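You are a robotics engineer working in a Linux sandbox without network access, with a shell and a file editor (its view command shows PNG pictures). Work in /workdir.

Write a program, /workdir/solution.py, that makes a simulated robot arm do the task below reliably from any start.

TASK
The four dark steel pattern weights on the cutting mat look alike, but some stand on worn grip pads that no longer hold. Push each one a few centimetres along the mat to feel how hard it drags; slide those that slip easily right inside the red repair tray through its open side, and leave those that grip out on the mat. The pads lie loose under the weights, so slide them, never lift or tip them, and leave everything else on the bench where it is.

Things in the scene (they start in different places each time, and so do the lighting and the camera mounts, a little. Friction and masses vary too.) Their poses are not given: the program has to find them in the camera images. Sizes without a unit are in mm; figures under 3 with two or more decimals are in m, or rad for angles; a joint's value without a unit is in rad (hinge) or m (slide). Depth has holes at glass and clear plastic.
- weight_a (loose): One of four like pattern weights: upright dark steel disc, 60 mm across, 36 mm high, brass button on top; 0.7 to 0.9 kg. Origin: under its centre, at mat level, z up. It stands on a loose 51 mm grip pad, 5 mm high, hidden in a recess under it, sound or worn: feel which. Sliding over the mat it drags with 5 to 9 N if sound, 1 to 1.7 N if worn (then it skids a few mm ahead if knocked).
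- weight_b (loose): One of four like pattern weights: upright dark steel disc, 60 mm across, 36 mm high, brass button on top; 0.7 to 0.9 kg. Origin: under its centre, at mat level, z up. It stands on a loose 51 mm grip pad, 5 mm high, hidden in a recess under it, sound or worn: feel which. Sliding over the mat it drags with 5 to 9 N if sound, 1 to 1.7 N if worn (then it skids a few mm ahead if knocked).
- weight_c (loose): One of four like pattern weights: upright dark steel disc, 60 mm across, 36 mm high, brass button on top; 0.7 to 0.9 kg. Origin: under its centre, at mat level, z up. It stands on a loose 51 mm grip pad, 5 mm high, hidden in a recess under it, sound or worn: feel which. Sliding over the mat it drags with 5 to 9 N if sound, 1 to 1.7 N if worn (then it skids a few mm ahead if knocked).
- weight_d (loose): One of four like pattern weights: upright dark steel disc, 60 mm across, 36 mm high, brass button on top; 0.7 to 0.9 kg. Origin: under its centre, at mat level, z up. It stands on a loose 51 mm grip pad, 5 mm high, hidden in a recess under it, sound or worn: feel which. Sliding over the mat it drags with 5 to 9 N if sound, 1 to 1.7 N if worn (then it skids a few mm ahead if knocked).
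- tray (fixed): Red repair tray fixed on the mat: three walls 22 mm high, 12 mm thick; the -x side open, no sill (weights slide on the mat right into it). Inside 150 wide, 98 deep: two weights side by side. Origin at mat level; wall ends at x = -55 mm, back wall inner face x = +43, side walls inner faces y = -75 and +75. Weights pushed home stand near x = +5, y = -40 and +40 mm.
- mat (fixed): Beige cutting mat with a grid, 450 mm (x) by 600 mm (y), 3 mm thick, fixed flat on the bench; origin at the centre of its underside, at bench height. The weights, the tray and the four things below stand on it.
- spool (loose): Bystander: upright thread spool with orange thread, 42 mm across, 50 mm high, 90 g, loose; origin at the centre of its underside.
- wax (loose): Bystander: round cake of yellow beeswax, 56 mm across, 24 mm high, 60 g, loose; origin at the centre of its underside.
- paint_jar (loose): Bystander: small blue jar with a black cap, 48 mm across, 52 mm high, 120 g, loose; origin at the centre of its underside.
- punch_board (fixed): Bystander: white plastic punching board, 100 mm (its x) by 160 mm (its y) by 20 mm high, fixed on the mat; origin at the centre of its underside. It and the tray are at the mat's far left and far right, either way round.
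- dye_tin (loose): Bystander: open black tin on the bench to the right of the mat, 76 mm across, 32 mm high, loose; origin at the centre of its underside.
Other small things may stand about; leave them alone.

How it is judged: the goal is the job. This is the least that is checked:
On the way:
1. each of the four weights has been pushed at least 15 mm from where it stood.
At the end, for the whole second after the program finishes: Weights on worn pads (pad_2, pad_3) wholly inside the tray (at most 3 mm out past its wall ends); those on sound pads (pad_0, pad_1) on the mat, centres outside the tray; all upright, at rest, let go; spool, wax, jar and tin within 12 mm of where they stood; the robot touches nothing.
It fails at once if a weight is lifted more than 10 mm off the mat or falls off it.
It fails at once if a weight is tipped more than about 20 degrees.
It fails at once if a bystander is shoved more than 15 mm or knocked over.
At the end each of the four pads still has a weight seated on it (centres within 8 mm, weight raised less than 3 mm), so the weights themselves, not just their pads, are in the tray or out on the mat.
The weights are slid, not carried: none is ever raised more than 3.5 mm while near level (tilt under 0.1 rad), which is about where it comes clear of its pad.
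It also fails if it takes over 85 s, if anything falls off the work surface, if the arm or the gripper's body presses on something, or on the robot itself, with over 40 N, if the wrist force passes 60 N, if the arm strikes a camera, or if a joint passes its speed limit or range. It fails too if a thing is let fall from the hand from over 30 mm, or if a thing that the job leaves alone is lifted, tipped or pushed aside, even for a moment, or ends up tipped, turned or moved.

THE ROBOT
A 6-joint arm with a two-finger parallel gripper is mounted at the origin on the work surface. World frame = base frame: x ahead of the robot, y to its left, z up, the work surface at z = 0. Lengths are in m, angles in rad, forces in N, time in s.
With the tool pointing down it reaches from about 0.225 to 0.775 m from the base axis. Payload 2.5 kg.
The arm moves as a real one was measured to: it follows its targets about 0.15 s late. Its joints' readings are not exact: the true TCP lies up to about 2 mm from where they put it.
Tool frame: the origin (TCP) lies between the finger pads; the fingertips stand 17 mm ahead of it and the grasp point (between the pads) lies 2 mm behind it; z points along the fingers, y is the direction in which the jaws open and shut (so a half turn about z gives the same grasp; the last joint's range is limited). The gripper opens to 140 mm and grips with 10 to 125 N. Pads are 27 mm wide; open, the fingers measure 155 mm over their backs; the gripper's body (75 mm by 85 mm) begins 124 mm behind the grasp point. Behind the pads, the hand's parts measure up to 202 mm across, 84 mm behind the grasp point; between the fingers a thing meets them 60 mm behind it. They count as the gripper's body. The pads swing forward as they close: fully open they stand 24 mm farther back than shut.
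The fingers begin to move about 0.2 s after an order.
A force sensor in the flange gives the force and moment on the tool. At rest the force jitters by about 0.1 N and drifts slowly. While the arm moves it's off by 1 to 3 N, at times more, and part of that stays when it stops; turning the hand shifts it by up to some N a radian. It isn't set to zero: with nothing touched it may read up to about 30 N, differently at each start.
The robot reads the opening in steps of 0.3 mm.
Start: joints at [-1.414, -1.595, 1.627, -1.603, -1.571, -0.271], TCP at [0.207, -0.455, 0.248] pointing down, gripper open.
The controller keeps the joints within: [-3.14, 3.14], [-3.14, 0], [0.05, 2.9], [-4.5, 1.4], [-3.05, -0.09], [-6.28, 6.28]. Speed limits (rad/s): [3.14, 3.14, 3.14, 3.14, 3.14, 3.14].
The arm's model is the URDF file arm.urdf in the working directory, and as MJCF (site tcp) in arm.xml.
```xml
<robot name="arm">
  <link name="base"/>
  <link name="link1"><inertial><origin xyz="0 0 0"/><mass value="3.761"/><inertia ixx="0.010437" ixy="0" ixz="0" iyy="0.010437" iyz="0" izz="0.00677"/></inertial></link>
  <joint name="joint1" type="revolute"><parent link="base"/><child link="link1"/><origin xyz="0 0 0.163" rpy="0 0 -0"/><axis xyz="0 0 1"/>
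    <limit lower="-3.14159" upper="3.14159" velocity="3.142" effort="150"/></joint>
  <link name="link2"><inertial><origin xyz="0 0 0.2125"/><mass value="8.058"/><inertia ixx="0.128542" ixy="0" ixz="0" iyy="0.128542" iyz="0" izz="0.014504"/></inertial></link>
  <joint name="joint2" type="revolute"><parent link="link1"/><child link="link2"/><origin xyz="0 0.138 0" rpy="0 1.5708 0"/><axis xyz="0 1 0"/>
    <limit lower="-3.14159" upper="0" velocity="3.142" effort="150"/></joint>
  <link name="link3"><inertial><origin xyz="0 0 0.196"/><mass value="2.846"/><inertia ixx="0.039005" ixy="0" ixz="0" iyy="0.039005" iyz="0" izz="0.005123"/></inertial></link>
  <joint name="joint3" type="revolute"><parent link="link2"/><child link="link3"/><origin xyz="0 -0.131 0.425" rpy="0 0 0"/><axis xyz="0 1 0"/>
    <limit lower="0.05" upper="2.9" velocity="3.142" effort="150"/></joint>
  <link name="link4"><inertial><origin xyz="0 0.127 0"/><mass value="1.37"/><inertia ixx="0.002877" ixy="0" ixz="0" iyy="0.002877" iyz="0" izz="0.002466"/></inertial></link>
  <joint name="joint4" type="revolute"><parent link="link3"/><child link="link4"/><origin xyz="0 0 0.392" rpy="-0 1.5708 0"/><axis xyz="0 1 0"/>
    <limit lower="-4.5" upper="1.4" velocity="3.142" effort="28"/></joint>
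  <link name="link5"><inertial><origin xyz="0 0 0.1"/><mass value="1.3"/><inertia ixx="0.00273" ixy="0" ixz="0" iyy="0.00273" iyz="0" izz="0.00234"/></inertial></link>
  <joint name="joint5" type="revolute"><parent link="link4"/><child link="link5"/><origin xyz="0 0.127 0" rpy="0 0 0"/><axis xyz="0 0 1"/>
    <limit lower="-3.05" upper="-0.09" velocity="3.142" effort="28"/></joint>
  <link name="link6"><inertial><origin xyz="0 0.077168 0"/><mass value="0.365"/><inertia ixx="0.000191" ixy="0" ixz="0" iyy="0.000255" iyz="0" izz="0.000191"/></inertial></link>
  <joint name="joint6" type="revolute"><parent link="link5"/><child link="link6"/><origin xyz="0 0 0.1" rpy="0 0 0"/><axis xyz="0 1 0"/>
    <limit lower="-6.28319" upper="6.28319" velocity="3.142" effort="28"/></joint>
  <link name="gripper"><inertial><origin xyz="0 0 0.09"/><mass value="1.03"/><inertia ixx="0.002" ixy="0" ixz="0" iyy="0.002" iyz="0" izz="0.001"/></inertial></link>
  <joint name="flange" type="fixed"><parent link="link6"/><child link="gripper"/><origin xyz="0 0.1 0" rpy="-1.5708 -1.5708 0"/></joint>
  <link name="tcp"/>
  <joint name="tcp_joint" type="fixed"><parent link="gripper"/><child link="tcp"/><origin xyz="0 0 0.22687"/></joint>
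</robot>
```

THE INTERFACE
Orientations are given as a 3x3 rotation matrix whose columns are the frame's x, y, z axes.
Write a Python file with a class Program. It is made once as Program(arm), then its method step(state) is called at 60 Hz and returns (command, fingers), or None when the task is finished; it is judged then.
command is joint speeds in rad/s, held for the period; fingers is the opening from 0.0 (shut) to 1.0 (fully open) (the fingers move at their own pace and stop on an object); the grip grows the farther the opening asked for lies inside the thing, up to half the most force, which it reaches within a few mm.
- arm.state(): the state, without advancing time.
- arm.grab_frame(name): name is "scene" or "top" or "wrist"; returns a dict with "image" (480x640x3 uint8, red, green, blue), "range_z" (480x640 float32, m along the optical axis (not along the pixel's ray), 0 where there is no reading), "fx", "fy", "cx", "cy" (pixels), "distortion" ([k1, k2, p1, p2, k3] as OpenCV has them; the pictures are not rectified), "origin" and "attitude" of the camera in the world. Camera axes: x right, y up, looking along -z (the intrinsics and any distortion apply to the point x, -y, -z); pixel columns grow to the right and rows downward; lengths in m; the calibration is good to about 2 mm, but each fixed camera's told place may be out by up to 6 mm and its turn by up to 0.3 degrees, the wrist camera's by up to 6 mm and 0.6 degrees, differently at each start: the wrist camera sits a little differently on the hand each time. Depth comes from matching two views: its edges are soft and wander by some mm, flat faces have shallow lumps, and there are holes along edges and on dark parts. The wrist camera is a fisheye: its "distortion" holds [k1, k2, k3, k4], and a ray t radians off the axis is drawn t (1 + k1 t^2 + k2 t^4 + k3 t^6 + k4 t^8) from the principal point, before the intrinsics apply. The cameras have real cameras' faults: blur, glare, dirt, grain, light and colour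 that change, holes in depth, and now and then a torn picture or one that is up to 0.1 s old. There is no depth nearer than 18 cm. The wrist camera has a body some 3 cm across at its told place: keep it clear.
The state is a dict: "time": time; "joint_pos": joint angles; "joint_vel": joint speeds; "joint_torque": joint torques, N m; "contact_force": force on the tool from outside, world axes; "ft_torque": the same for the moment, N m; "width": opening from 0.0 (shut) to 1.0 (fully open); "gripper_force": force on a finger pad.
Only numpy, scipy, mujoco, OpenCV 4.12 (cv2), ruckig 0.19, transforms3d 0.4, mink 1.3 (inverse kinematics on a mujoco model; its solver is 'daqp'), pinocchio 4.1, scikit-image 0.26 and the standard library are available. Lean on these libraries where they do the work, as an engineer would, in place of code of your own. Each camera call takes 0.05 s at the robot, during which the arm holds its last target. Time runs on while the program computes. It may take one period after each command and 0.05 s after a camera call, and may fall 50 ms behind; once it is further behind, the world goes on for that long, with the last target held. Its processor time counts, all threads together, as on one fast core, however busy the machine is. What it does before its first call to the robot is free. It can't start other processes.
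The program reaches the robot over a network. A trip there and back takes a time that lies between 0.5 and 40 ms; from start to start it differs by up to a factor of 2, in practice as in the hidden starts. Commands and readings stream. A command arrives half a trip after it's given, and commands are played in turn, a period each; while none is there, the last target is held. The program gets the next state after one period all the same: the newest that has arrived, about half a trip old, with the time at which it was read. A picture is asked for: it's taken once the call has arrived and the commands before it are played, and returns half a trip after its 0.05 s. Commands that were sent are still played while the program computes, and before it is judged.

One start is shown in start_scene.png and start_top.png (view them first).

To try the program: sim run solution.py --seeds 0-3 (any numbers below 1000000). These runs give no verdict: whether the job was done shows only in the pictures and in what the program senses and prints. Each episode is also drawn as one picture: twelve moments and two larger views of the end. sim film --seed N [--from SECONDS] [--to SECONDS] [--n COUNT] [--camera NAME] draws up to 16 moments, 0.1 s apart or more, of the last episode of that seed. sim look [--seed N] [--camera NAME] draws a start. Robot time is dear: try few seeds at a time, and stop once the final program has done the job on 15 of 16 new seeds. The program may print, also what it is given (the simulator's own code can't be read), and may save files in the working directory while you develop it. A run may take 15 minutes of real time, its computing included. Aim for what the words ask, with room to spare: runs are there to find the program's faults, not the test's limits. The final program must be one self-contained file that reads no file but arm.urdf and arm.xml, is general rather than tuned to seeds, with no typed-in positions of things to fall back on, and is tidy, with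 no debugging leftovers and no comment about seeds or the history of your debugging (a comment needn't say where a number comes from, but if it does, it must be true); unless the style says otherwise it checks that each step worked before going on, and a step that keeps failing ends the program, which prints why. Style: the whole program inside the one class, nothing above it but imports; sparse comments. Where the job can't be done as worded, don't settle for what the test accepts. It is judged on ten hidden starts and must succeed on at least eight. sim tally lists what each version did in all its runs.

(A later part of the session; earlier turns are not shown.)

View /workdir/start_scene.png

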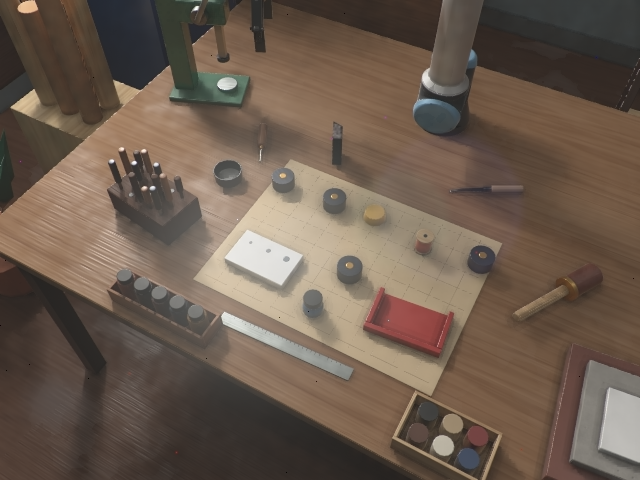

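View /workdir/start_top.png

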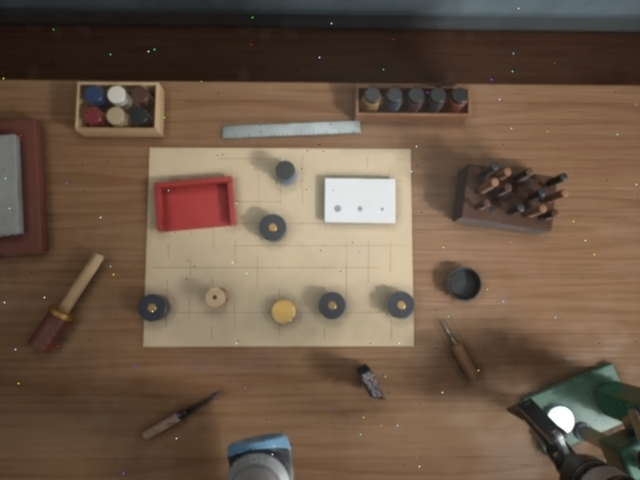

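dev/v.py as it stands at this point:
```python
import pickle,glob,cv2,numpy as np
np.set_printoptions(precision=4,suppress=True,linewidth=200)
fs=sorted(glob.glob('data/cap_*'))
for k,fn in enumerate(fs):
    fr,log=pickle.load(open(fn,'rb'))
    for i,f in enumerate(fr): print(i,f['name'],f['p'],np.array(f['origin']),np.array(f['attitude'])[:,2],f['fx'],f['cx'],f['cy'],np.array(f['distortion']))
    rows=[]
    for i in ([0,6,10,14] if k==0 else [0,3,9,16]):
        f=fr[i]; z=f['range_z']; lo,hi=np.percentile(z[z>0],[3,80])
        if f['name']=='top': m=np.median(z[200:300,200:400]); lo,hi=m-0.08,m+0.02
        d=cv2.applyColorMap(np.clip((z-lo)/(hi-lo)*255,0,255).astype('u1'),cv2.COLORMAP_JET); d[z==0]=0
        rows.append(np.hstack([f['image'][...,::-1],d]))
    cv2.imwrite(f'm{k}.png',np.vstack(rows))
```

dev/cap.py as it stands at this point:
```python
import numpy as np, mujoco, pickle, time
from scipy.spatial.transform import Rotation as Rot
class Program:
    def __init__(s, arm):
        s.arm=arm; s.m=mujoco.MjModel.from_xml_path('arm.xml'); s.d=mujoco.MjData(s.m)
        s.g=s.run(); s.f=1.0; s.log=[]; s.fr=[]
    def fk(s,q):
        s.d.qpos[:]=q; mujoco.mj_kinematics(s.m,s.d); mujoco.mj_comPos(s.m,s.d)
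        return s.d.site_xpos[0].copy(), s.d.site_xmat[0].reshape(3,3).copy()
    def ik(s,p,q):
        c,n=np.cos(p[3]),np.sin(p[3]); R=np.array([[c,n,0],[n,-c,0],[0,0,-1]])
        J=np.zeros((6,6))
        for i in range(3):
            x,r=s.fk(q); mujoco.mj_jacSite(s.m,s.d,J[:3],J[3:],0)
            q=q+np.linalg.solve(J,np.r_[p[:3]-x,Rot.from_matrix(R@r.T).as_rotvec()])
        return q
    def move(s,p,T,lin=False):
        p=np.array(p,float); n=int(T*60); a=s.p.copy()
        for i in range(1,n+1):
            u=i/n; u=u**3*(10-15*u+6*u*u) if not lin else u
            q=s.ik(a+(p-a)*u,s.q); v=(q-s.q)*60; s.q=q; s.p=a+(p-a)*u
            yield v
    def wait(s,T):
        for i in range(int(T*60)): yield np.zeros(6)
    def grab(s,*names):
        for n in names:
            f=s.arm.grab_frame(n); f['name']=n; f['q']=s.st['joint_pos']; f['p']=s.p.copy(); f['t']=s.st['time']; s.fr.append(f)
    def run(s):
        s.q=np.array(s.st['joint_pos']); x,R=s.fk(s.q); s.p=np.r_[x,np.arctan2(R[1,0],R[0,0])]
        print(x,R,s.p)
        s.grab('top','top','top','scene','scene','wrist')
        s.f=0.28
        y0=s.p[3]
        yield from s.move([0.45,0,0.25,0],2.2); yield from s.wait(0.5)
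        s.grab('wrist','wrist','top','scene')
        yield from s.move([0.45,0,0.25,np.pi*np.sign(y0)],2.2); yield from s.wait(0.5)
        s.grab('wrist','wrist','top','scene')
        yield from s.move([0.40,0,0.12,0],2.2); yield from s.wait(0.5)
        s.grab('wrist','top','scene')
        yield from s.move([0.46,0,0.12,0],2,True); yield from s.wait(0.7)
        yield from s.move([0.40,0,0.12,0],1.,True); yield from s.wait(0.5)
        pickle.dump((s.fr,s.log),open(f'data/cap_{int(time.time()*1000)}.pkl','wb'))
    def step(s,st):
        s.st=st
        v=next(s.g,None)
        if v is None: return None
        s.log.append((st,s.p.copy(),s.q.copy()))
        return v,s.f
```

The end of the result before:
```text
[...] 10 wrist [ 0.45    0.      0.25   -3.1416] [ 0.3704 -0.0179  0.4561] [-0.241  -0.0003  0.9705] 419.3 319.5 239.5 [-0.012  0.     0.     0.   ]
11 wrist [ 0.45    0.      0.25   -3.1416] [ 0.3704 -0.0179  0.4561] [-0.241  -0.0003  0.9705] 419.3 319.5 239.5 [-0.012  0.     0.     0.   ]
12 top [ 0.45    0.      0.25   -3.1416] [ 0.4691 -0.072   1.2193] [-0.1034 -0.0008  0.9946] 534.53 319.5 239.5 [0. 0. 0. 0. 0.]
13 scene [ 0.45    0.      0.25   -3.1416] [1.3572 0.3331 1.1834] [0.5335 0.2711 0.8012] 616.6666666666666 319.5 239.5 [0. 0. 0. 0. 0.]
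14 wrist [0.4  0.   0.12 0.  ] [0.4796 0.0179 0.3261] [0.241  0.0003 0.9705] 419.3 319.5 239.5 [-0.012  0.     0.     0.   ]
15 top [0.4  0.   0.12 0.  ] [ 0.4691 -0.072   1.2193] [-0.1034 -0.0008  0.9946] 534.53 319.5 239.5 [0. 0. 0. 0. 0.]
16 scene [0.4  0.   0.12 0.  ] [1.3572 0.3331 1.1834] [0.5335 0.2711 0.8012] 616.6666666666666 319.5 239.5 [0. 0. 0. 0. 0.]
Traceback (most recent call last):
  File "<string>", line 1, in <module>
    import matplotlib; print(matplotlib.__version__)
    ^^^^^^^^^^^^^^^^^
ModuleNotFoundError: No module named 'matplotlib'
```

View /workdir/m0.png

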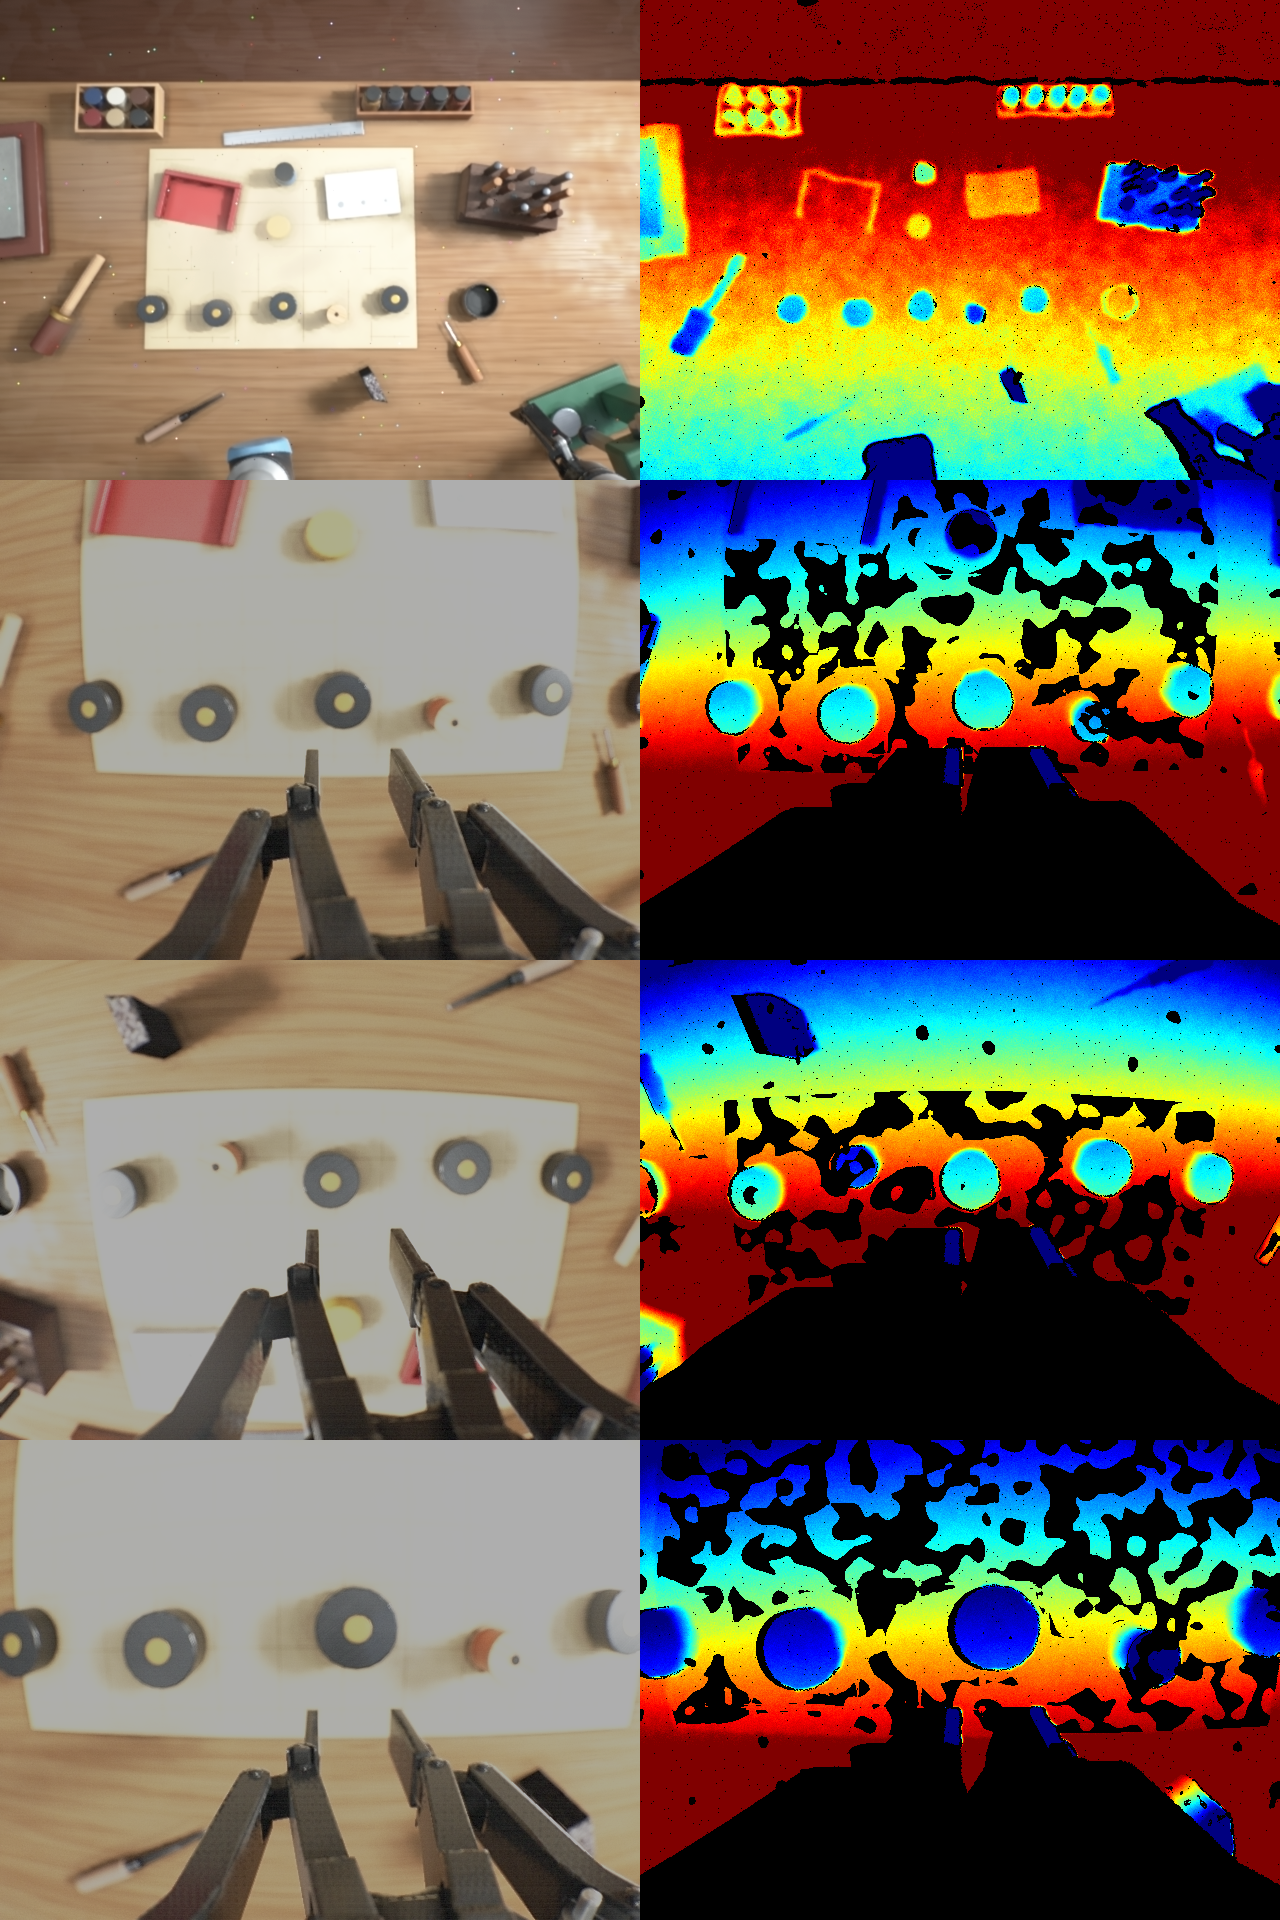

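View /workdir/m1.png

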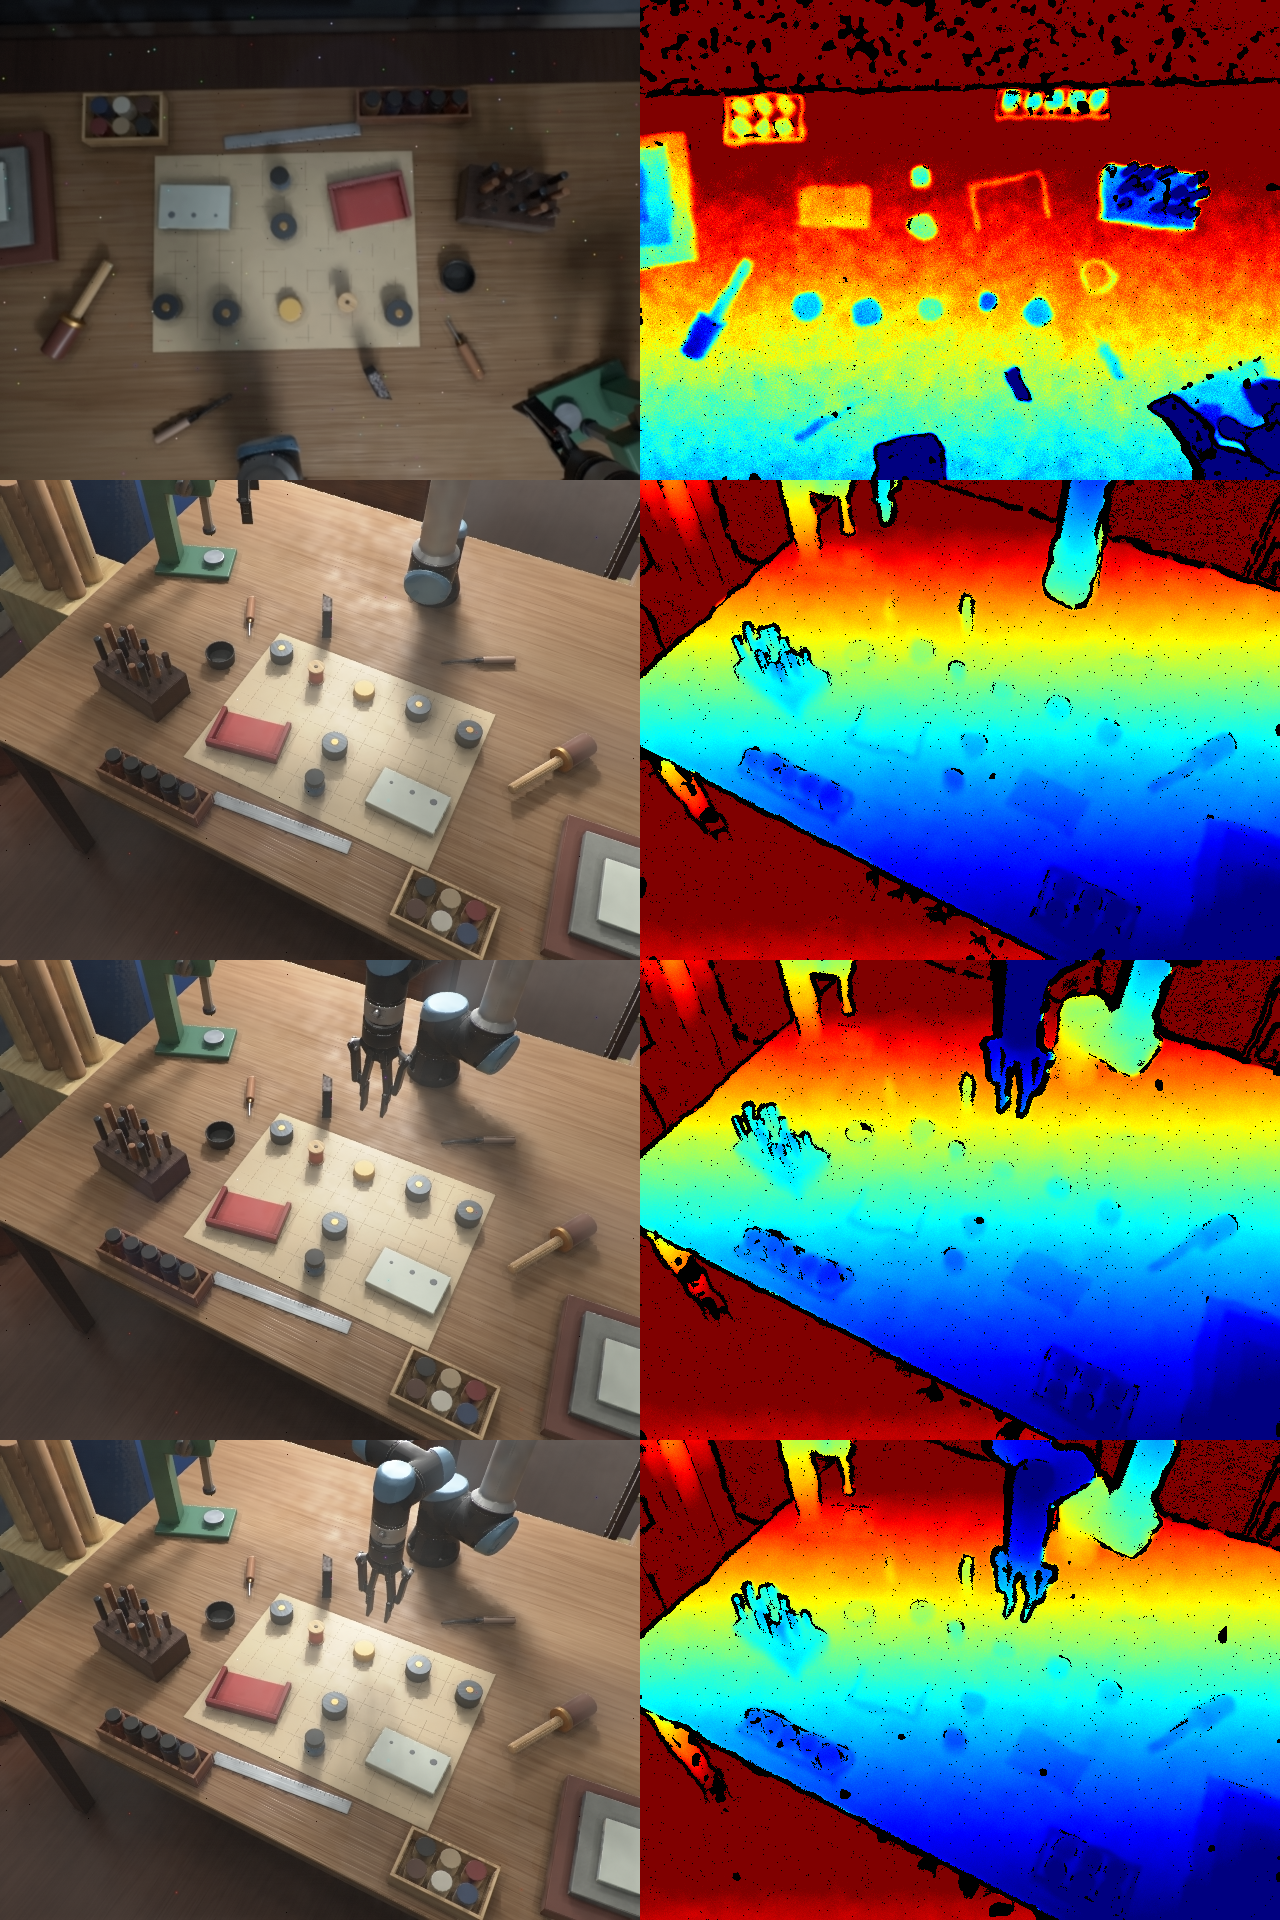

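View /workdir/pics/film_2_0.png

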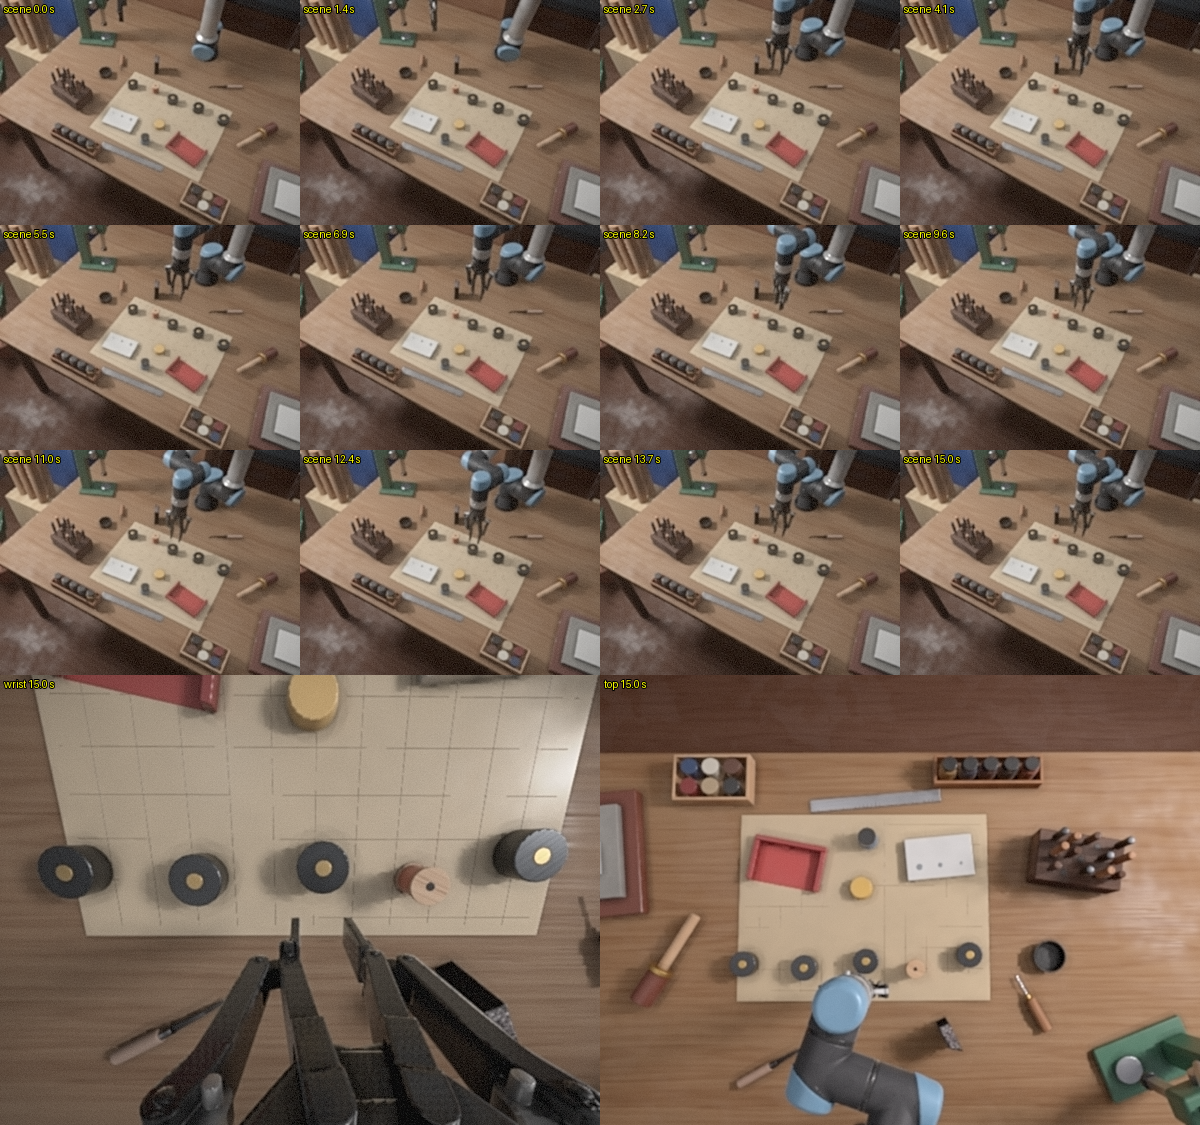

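```bash
cd /workdir; cat > dev/u.py <<'E'
import cv2,numpy as np
def plot(series,fn,W=1500,H=220):
    rows=[]
    for name,t,Y in series:
        Y=np.array(Y).reshape(len(t),-1); t=np.array(t)
        im=np.full((H,W,3),255,'u1'); lo,hi=Y.min(),Y.max()+1e-9
        for s in np.arange(np.ceil(t[0]),t[-1]):
            x=int((s-t[0])/(t[-1]-t[0])*(W-1)); cv2.line(im,(x,0),(x,H),(225,)*3); cv2.putText(im,str(int(s)),(x,H-3),0,.35,(0,0,0))
        for v in np.linspace(lo,hi,6):
            y=int(H-15-(v-lo)/(hi-lo)*(H-30)); cv2.line(im,(0,y),(W,y),(225,)*3); cv2.putText(im,f'{v:.3g}',(0,y),0,.4,(0,0,0))
        for k in range(Y.shape[1]):
            P=np.c_[(t-t[0])/(t[-1]-t[0])*(W-1),H-15-(Y[:,k]-lo)/(hi-lo)*(H-30)].astype('i4')
            cv2.polylines(im,[P],False,[(0,0,220),(0,160,0),(220,0,0),(0,0,0),(200,0,200),(0,150,200)][k])
        cv2.putText(im,name,(100,14),0,.5,(0,0,0)); rows.append(im)
    cv2.imwrite(fn,np.vstack(rows))
def cloud(f):
    v,u=np.mgrid[:480,:640]; x=(u-f['cx'])/f['fx']; y=(v-f['cy'])/f['fy']
    if len(f['distortion'])==4:
        r=np.hypot(x,y)+1e-9; t=r.copy()
        for i in range(4): t=r/(1+f['distortion'][0]*t*t)
        x=x*np.tan(t)/r; y=y*np.tan(t)/r
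    z=f['range_z']
    return np.dstack([x*z,-y*z,-z])@np.array(f['attitude']).T+f['origin']
E
cat > dev/v2.py <<'E'
import pickle,glob,cv2,numpy as np
from u import *
np.set_printoptions(precision=4,suppress=True,linewidth=200)
S=[];rows=[]
for k,fn in enumerate(sorted(glob.glob('data/cap_*'))):
    fr,log=pickle.load(open(fn,'rb'))
    t=[l[0]['time'] for l in log]; F=np.array([l[0]['contact_force'] for l in log]); M=np.array([l[0]['ft_torque'] for l in log])
    S+=[('F',t,F-F[0]),('M',t,M-M[0])]
    print(F[0],log[-1][0]['width'],log[-1][0]['joint_pos']-log[-1][2])
    r=[]
    for i in (0,6):
        P=cloud(fr[i]); ok=fr[i]['range_z']>0
        H=np.full((450,450),-1.); ii=((0.95-P[...,0])/0.002).astype(int); jj=((0.45-P[...,1])/0.002).astype(int); ok&=(ii>=0)&(ii<450)&(jj>=0)&(jj<450)
        np.maximum.at(H,(ii[ok],jj[ok]),P[...,2][ok]); H=np.where(H<-.5,cv2.dilate(H,np.ones((2,2))),H)
        d=cv2.applyColorMap(np.clip((H+.01)/.07*255,0,255).astype('u1'),cv2.COLORMAP_JET); d[H<-.5]=0; r.append(cv2.resize(d,(800,800),interpolation=0))
        m=ok&(abs(P[...,0]-.47)<.03)&(abs(P[...,1])<.25); print('mat z',np.percentile(P[m][:,2],[5,50,95]))
        m=ok&(P[...,2]>.06)&(abs(P[...,0]-.23)<.08)&(abs(P[...,1]+.2)<.08)
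        if m.any(): print('iron',np.percentile(P[m],[1,99],axis=0))
    rows.append(np.hstack(r))
S.append(('p',t,[l[1][:3] for l in log]))
S.append(('dq',t,[l[0]['joint_pos']-l[2] for l in log]))
plot(S,'m0.png'); cv2.imwrite('m1.png',np.vstack(rows))
E
python dev/v2.py
```

View /workdir/m0.png

View /workdir/m1.png

```text
[  5.5325  10.4326 -17.4618] 0.2808642857142857 [ 0.      0.0001 -0.0001 -0.     -0.      0.    ]
mat z [-0.0036  0.0025  0.0393]
iron [[ 0.2597 -0.2141  0.0636]
 [ 0.3089 -0.1716  0.0977]]
mat z [0.0037 0.0073 0.2473]
[  1.4981 -10.0889  -4.5066] 0.2808642857142857 [ 0.      0.0001 -0.0001 -0.     -0.      0.    ]
mat z [-0.0032  0.0032  0.0386]
iron [[ 0.2525 -0.2051  0.0615]
 [ 0.3089 -0.1676  0.097 ]]
mat z [0.0012 0.0036 0.0533]
```

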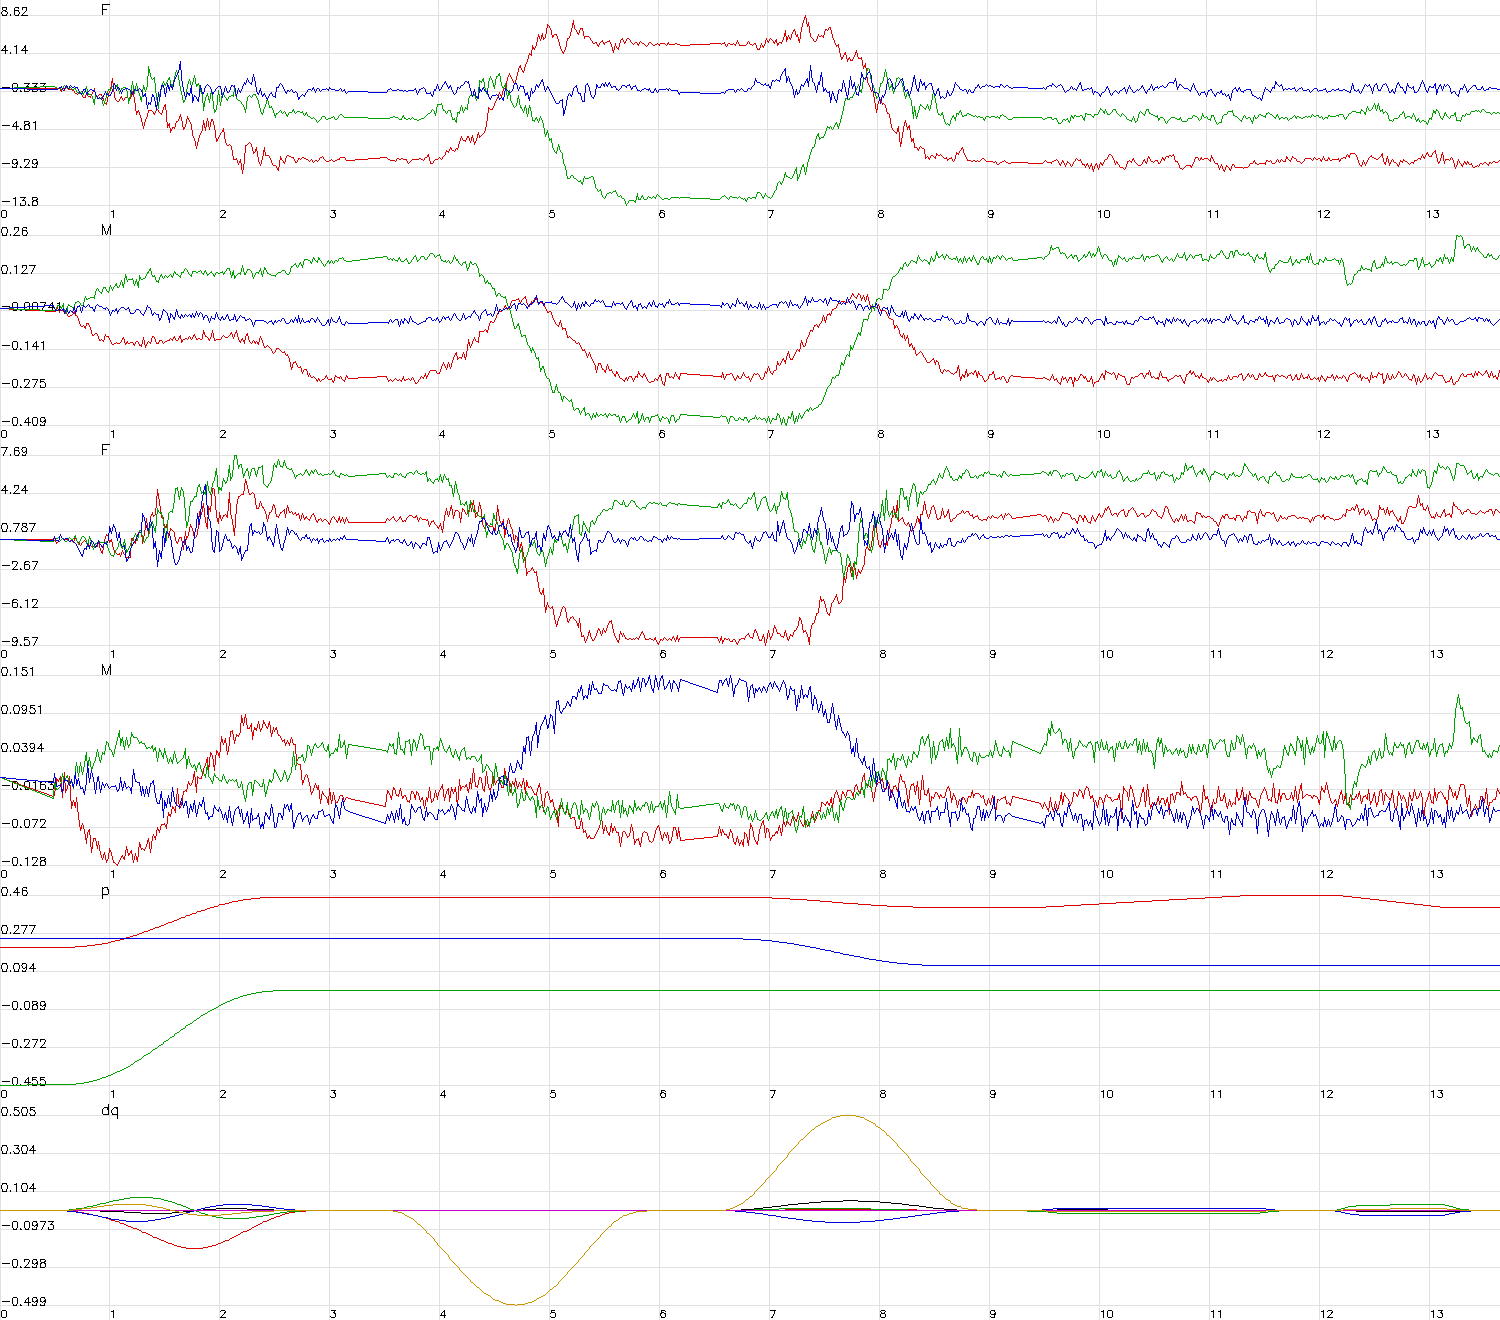

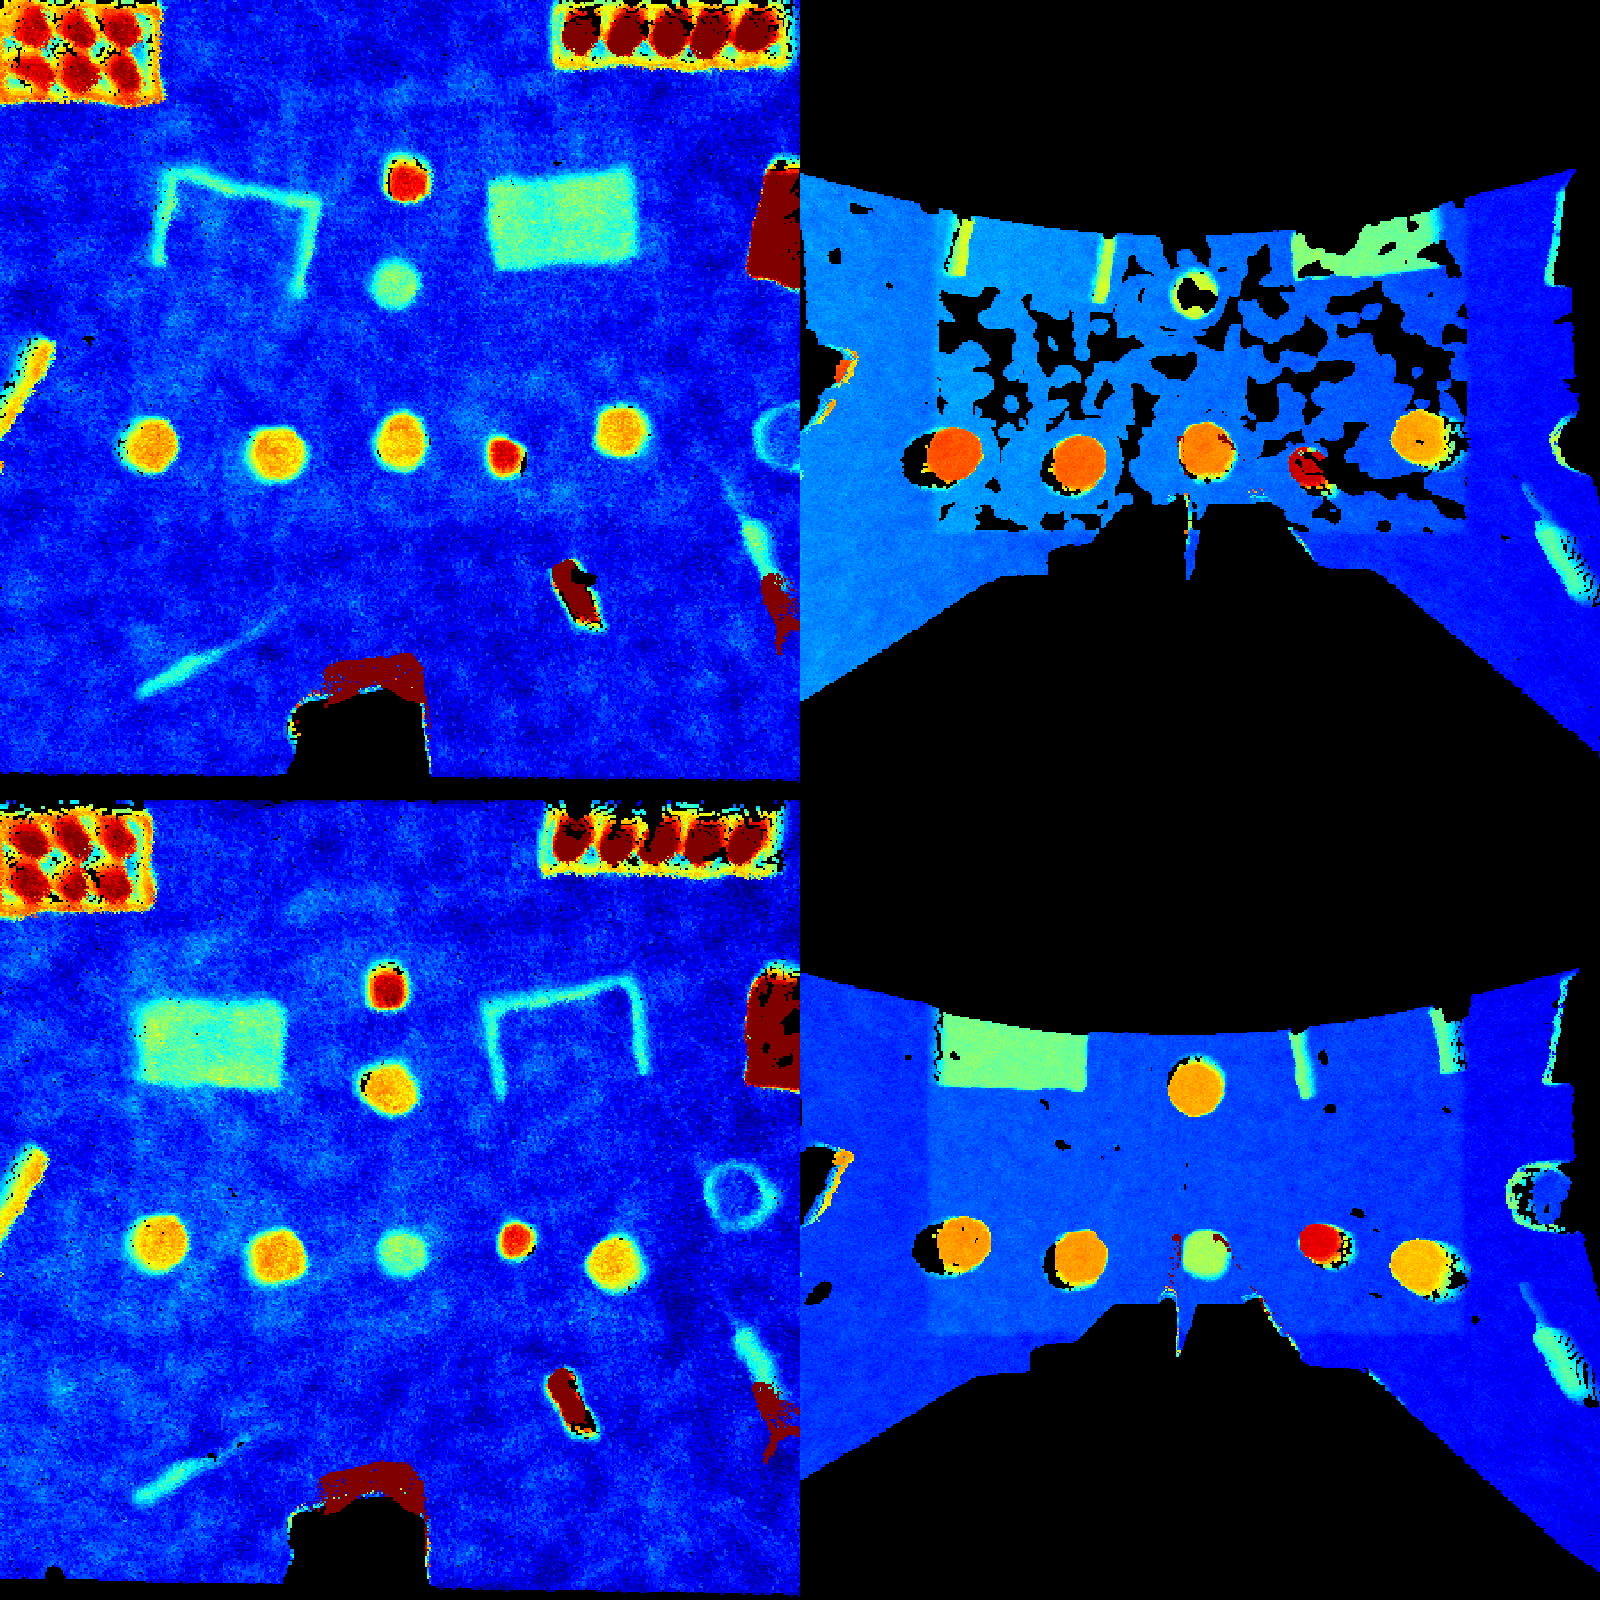

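```bash
cd /workdir; mkdir data/old; mv data/cap_* data/old; python - <<'E'
s=open('dev/cap.py').read()
a=s.index("        print(x,R,s.p)"); b=s.index("        pickle.dump")
s=s[:a]+"""        s.grab('top','top','top')
        s.f=0.26
        yield from s.move([0.50,0,0.35,0],1.6); yield from s.wait(0.35)
        s.grab('wrist','wrist')
        yield from s.move([0.64,0,0.35,-np.pi],2.1); yield from s.wait(0.35)
        s.grab('wrist','wrist')
"""+s[b:]
open('dev/cap2.py','w').write(s)
E
sim run dev/cap2.py --seeds 2-7 | grep -v drawn
cat > dev/v3.py <<'E'
import pickle,glob,cv2,numpy as np
from u import *
rows=[]
for k,fn in enumerate(sorted(glob.glob('data/cap_*'))):
    fr,log=pickle.load(open(fn,'rb'))
    r=[]
    for i in (3,5):
        f=fr[i]; P=cloud(f)
        d=cv2.applyColorMap(np.clip((P[...,2]+.01)/.07*255,0,255).astype('u1'),cv2.COLORMAP_JET); d[f['range_z']==0]=0
        r+=[f['image'][...,::-1],d]
    rows.append(np.hstack(r))
cv2.imwrite('m0.png',cv2.resize(np.vstack(rows),None,fx=.7,fy=.7,interpolation=cv2.INTER_AREA))
E
python dev/v3.py
```

View /workdir/m0.png

```text
seed 2: ran (6.29 s)
  peaks (forces smoothed over 0.04 s; joint_speed as a share of its limit): {'wrist_N': 1.7, 'joint_speed': 0.89}
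seed 3: ran (6.33 s)
  peaks (forces smoothed over 0.04 s; joint_speed as a share of its limit): {'wrist_N': 1.7, 'joint_speed': 0.89}
seed 4: ran (6.34 s)
  peaks (forces smoothed over 0.04 s; joint_speed as a share of its limit): {'wrist_N': 1.71, 'joint_speed': 0.89}
seed 5: ran (6.29 s)
  peaks (forces smoothed over 0.04 s; joint_speed as a share of its limit): {'wrist_N': 1.7, 'joint_speed': 0.89}
seed 6: ran (6.33 s)
  peaks (forces smoothed over 0.04 s; joint_speed as a share of its limit): {'wrist_N': 1.7, 'joint_speed': 0.89}
seed 7: ran (6.28 s)
  peaks (forces smoothed over 0.04 s; joint_speed as a share of its limit): {'wrist_N': 1.71, 'joint_speed': 0.89}
6 run
```

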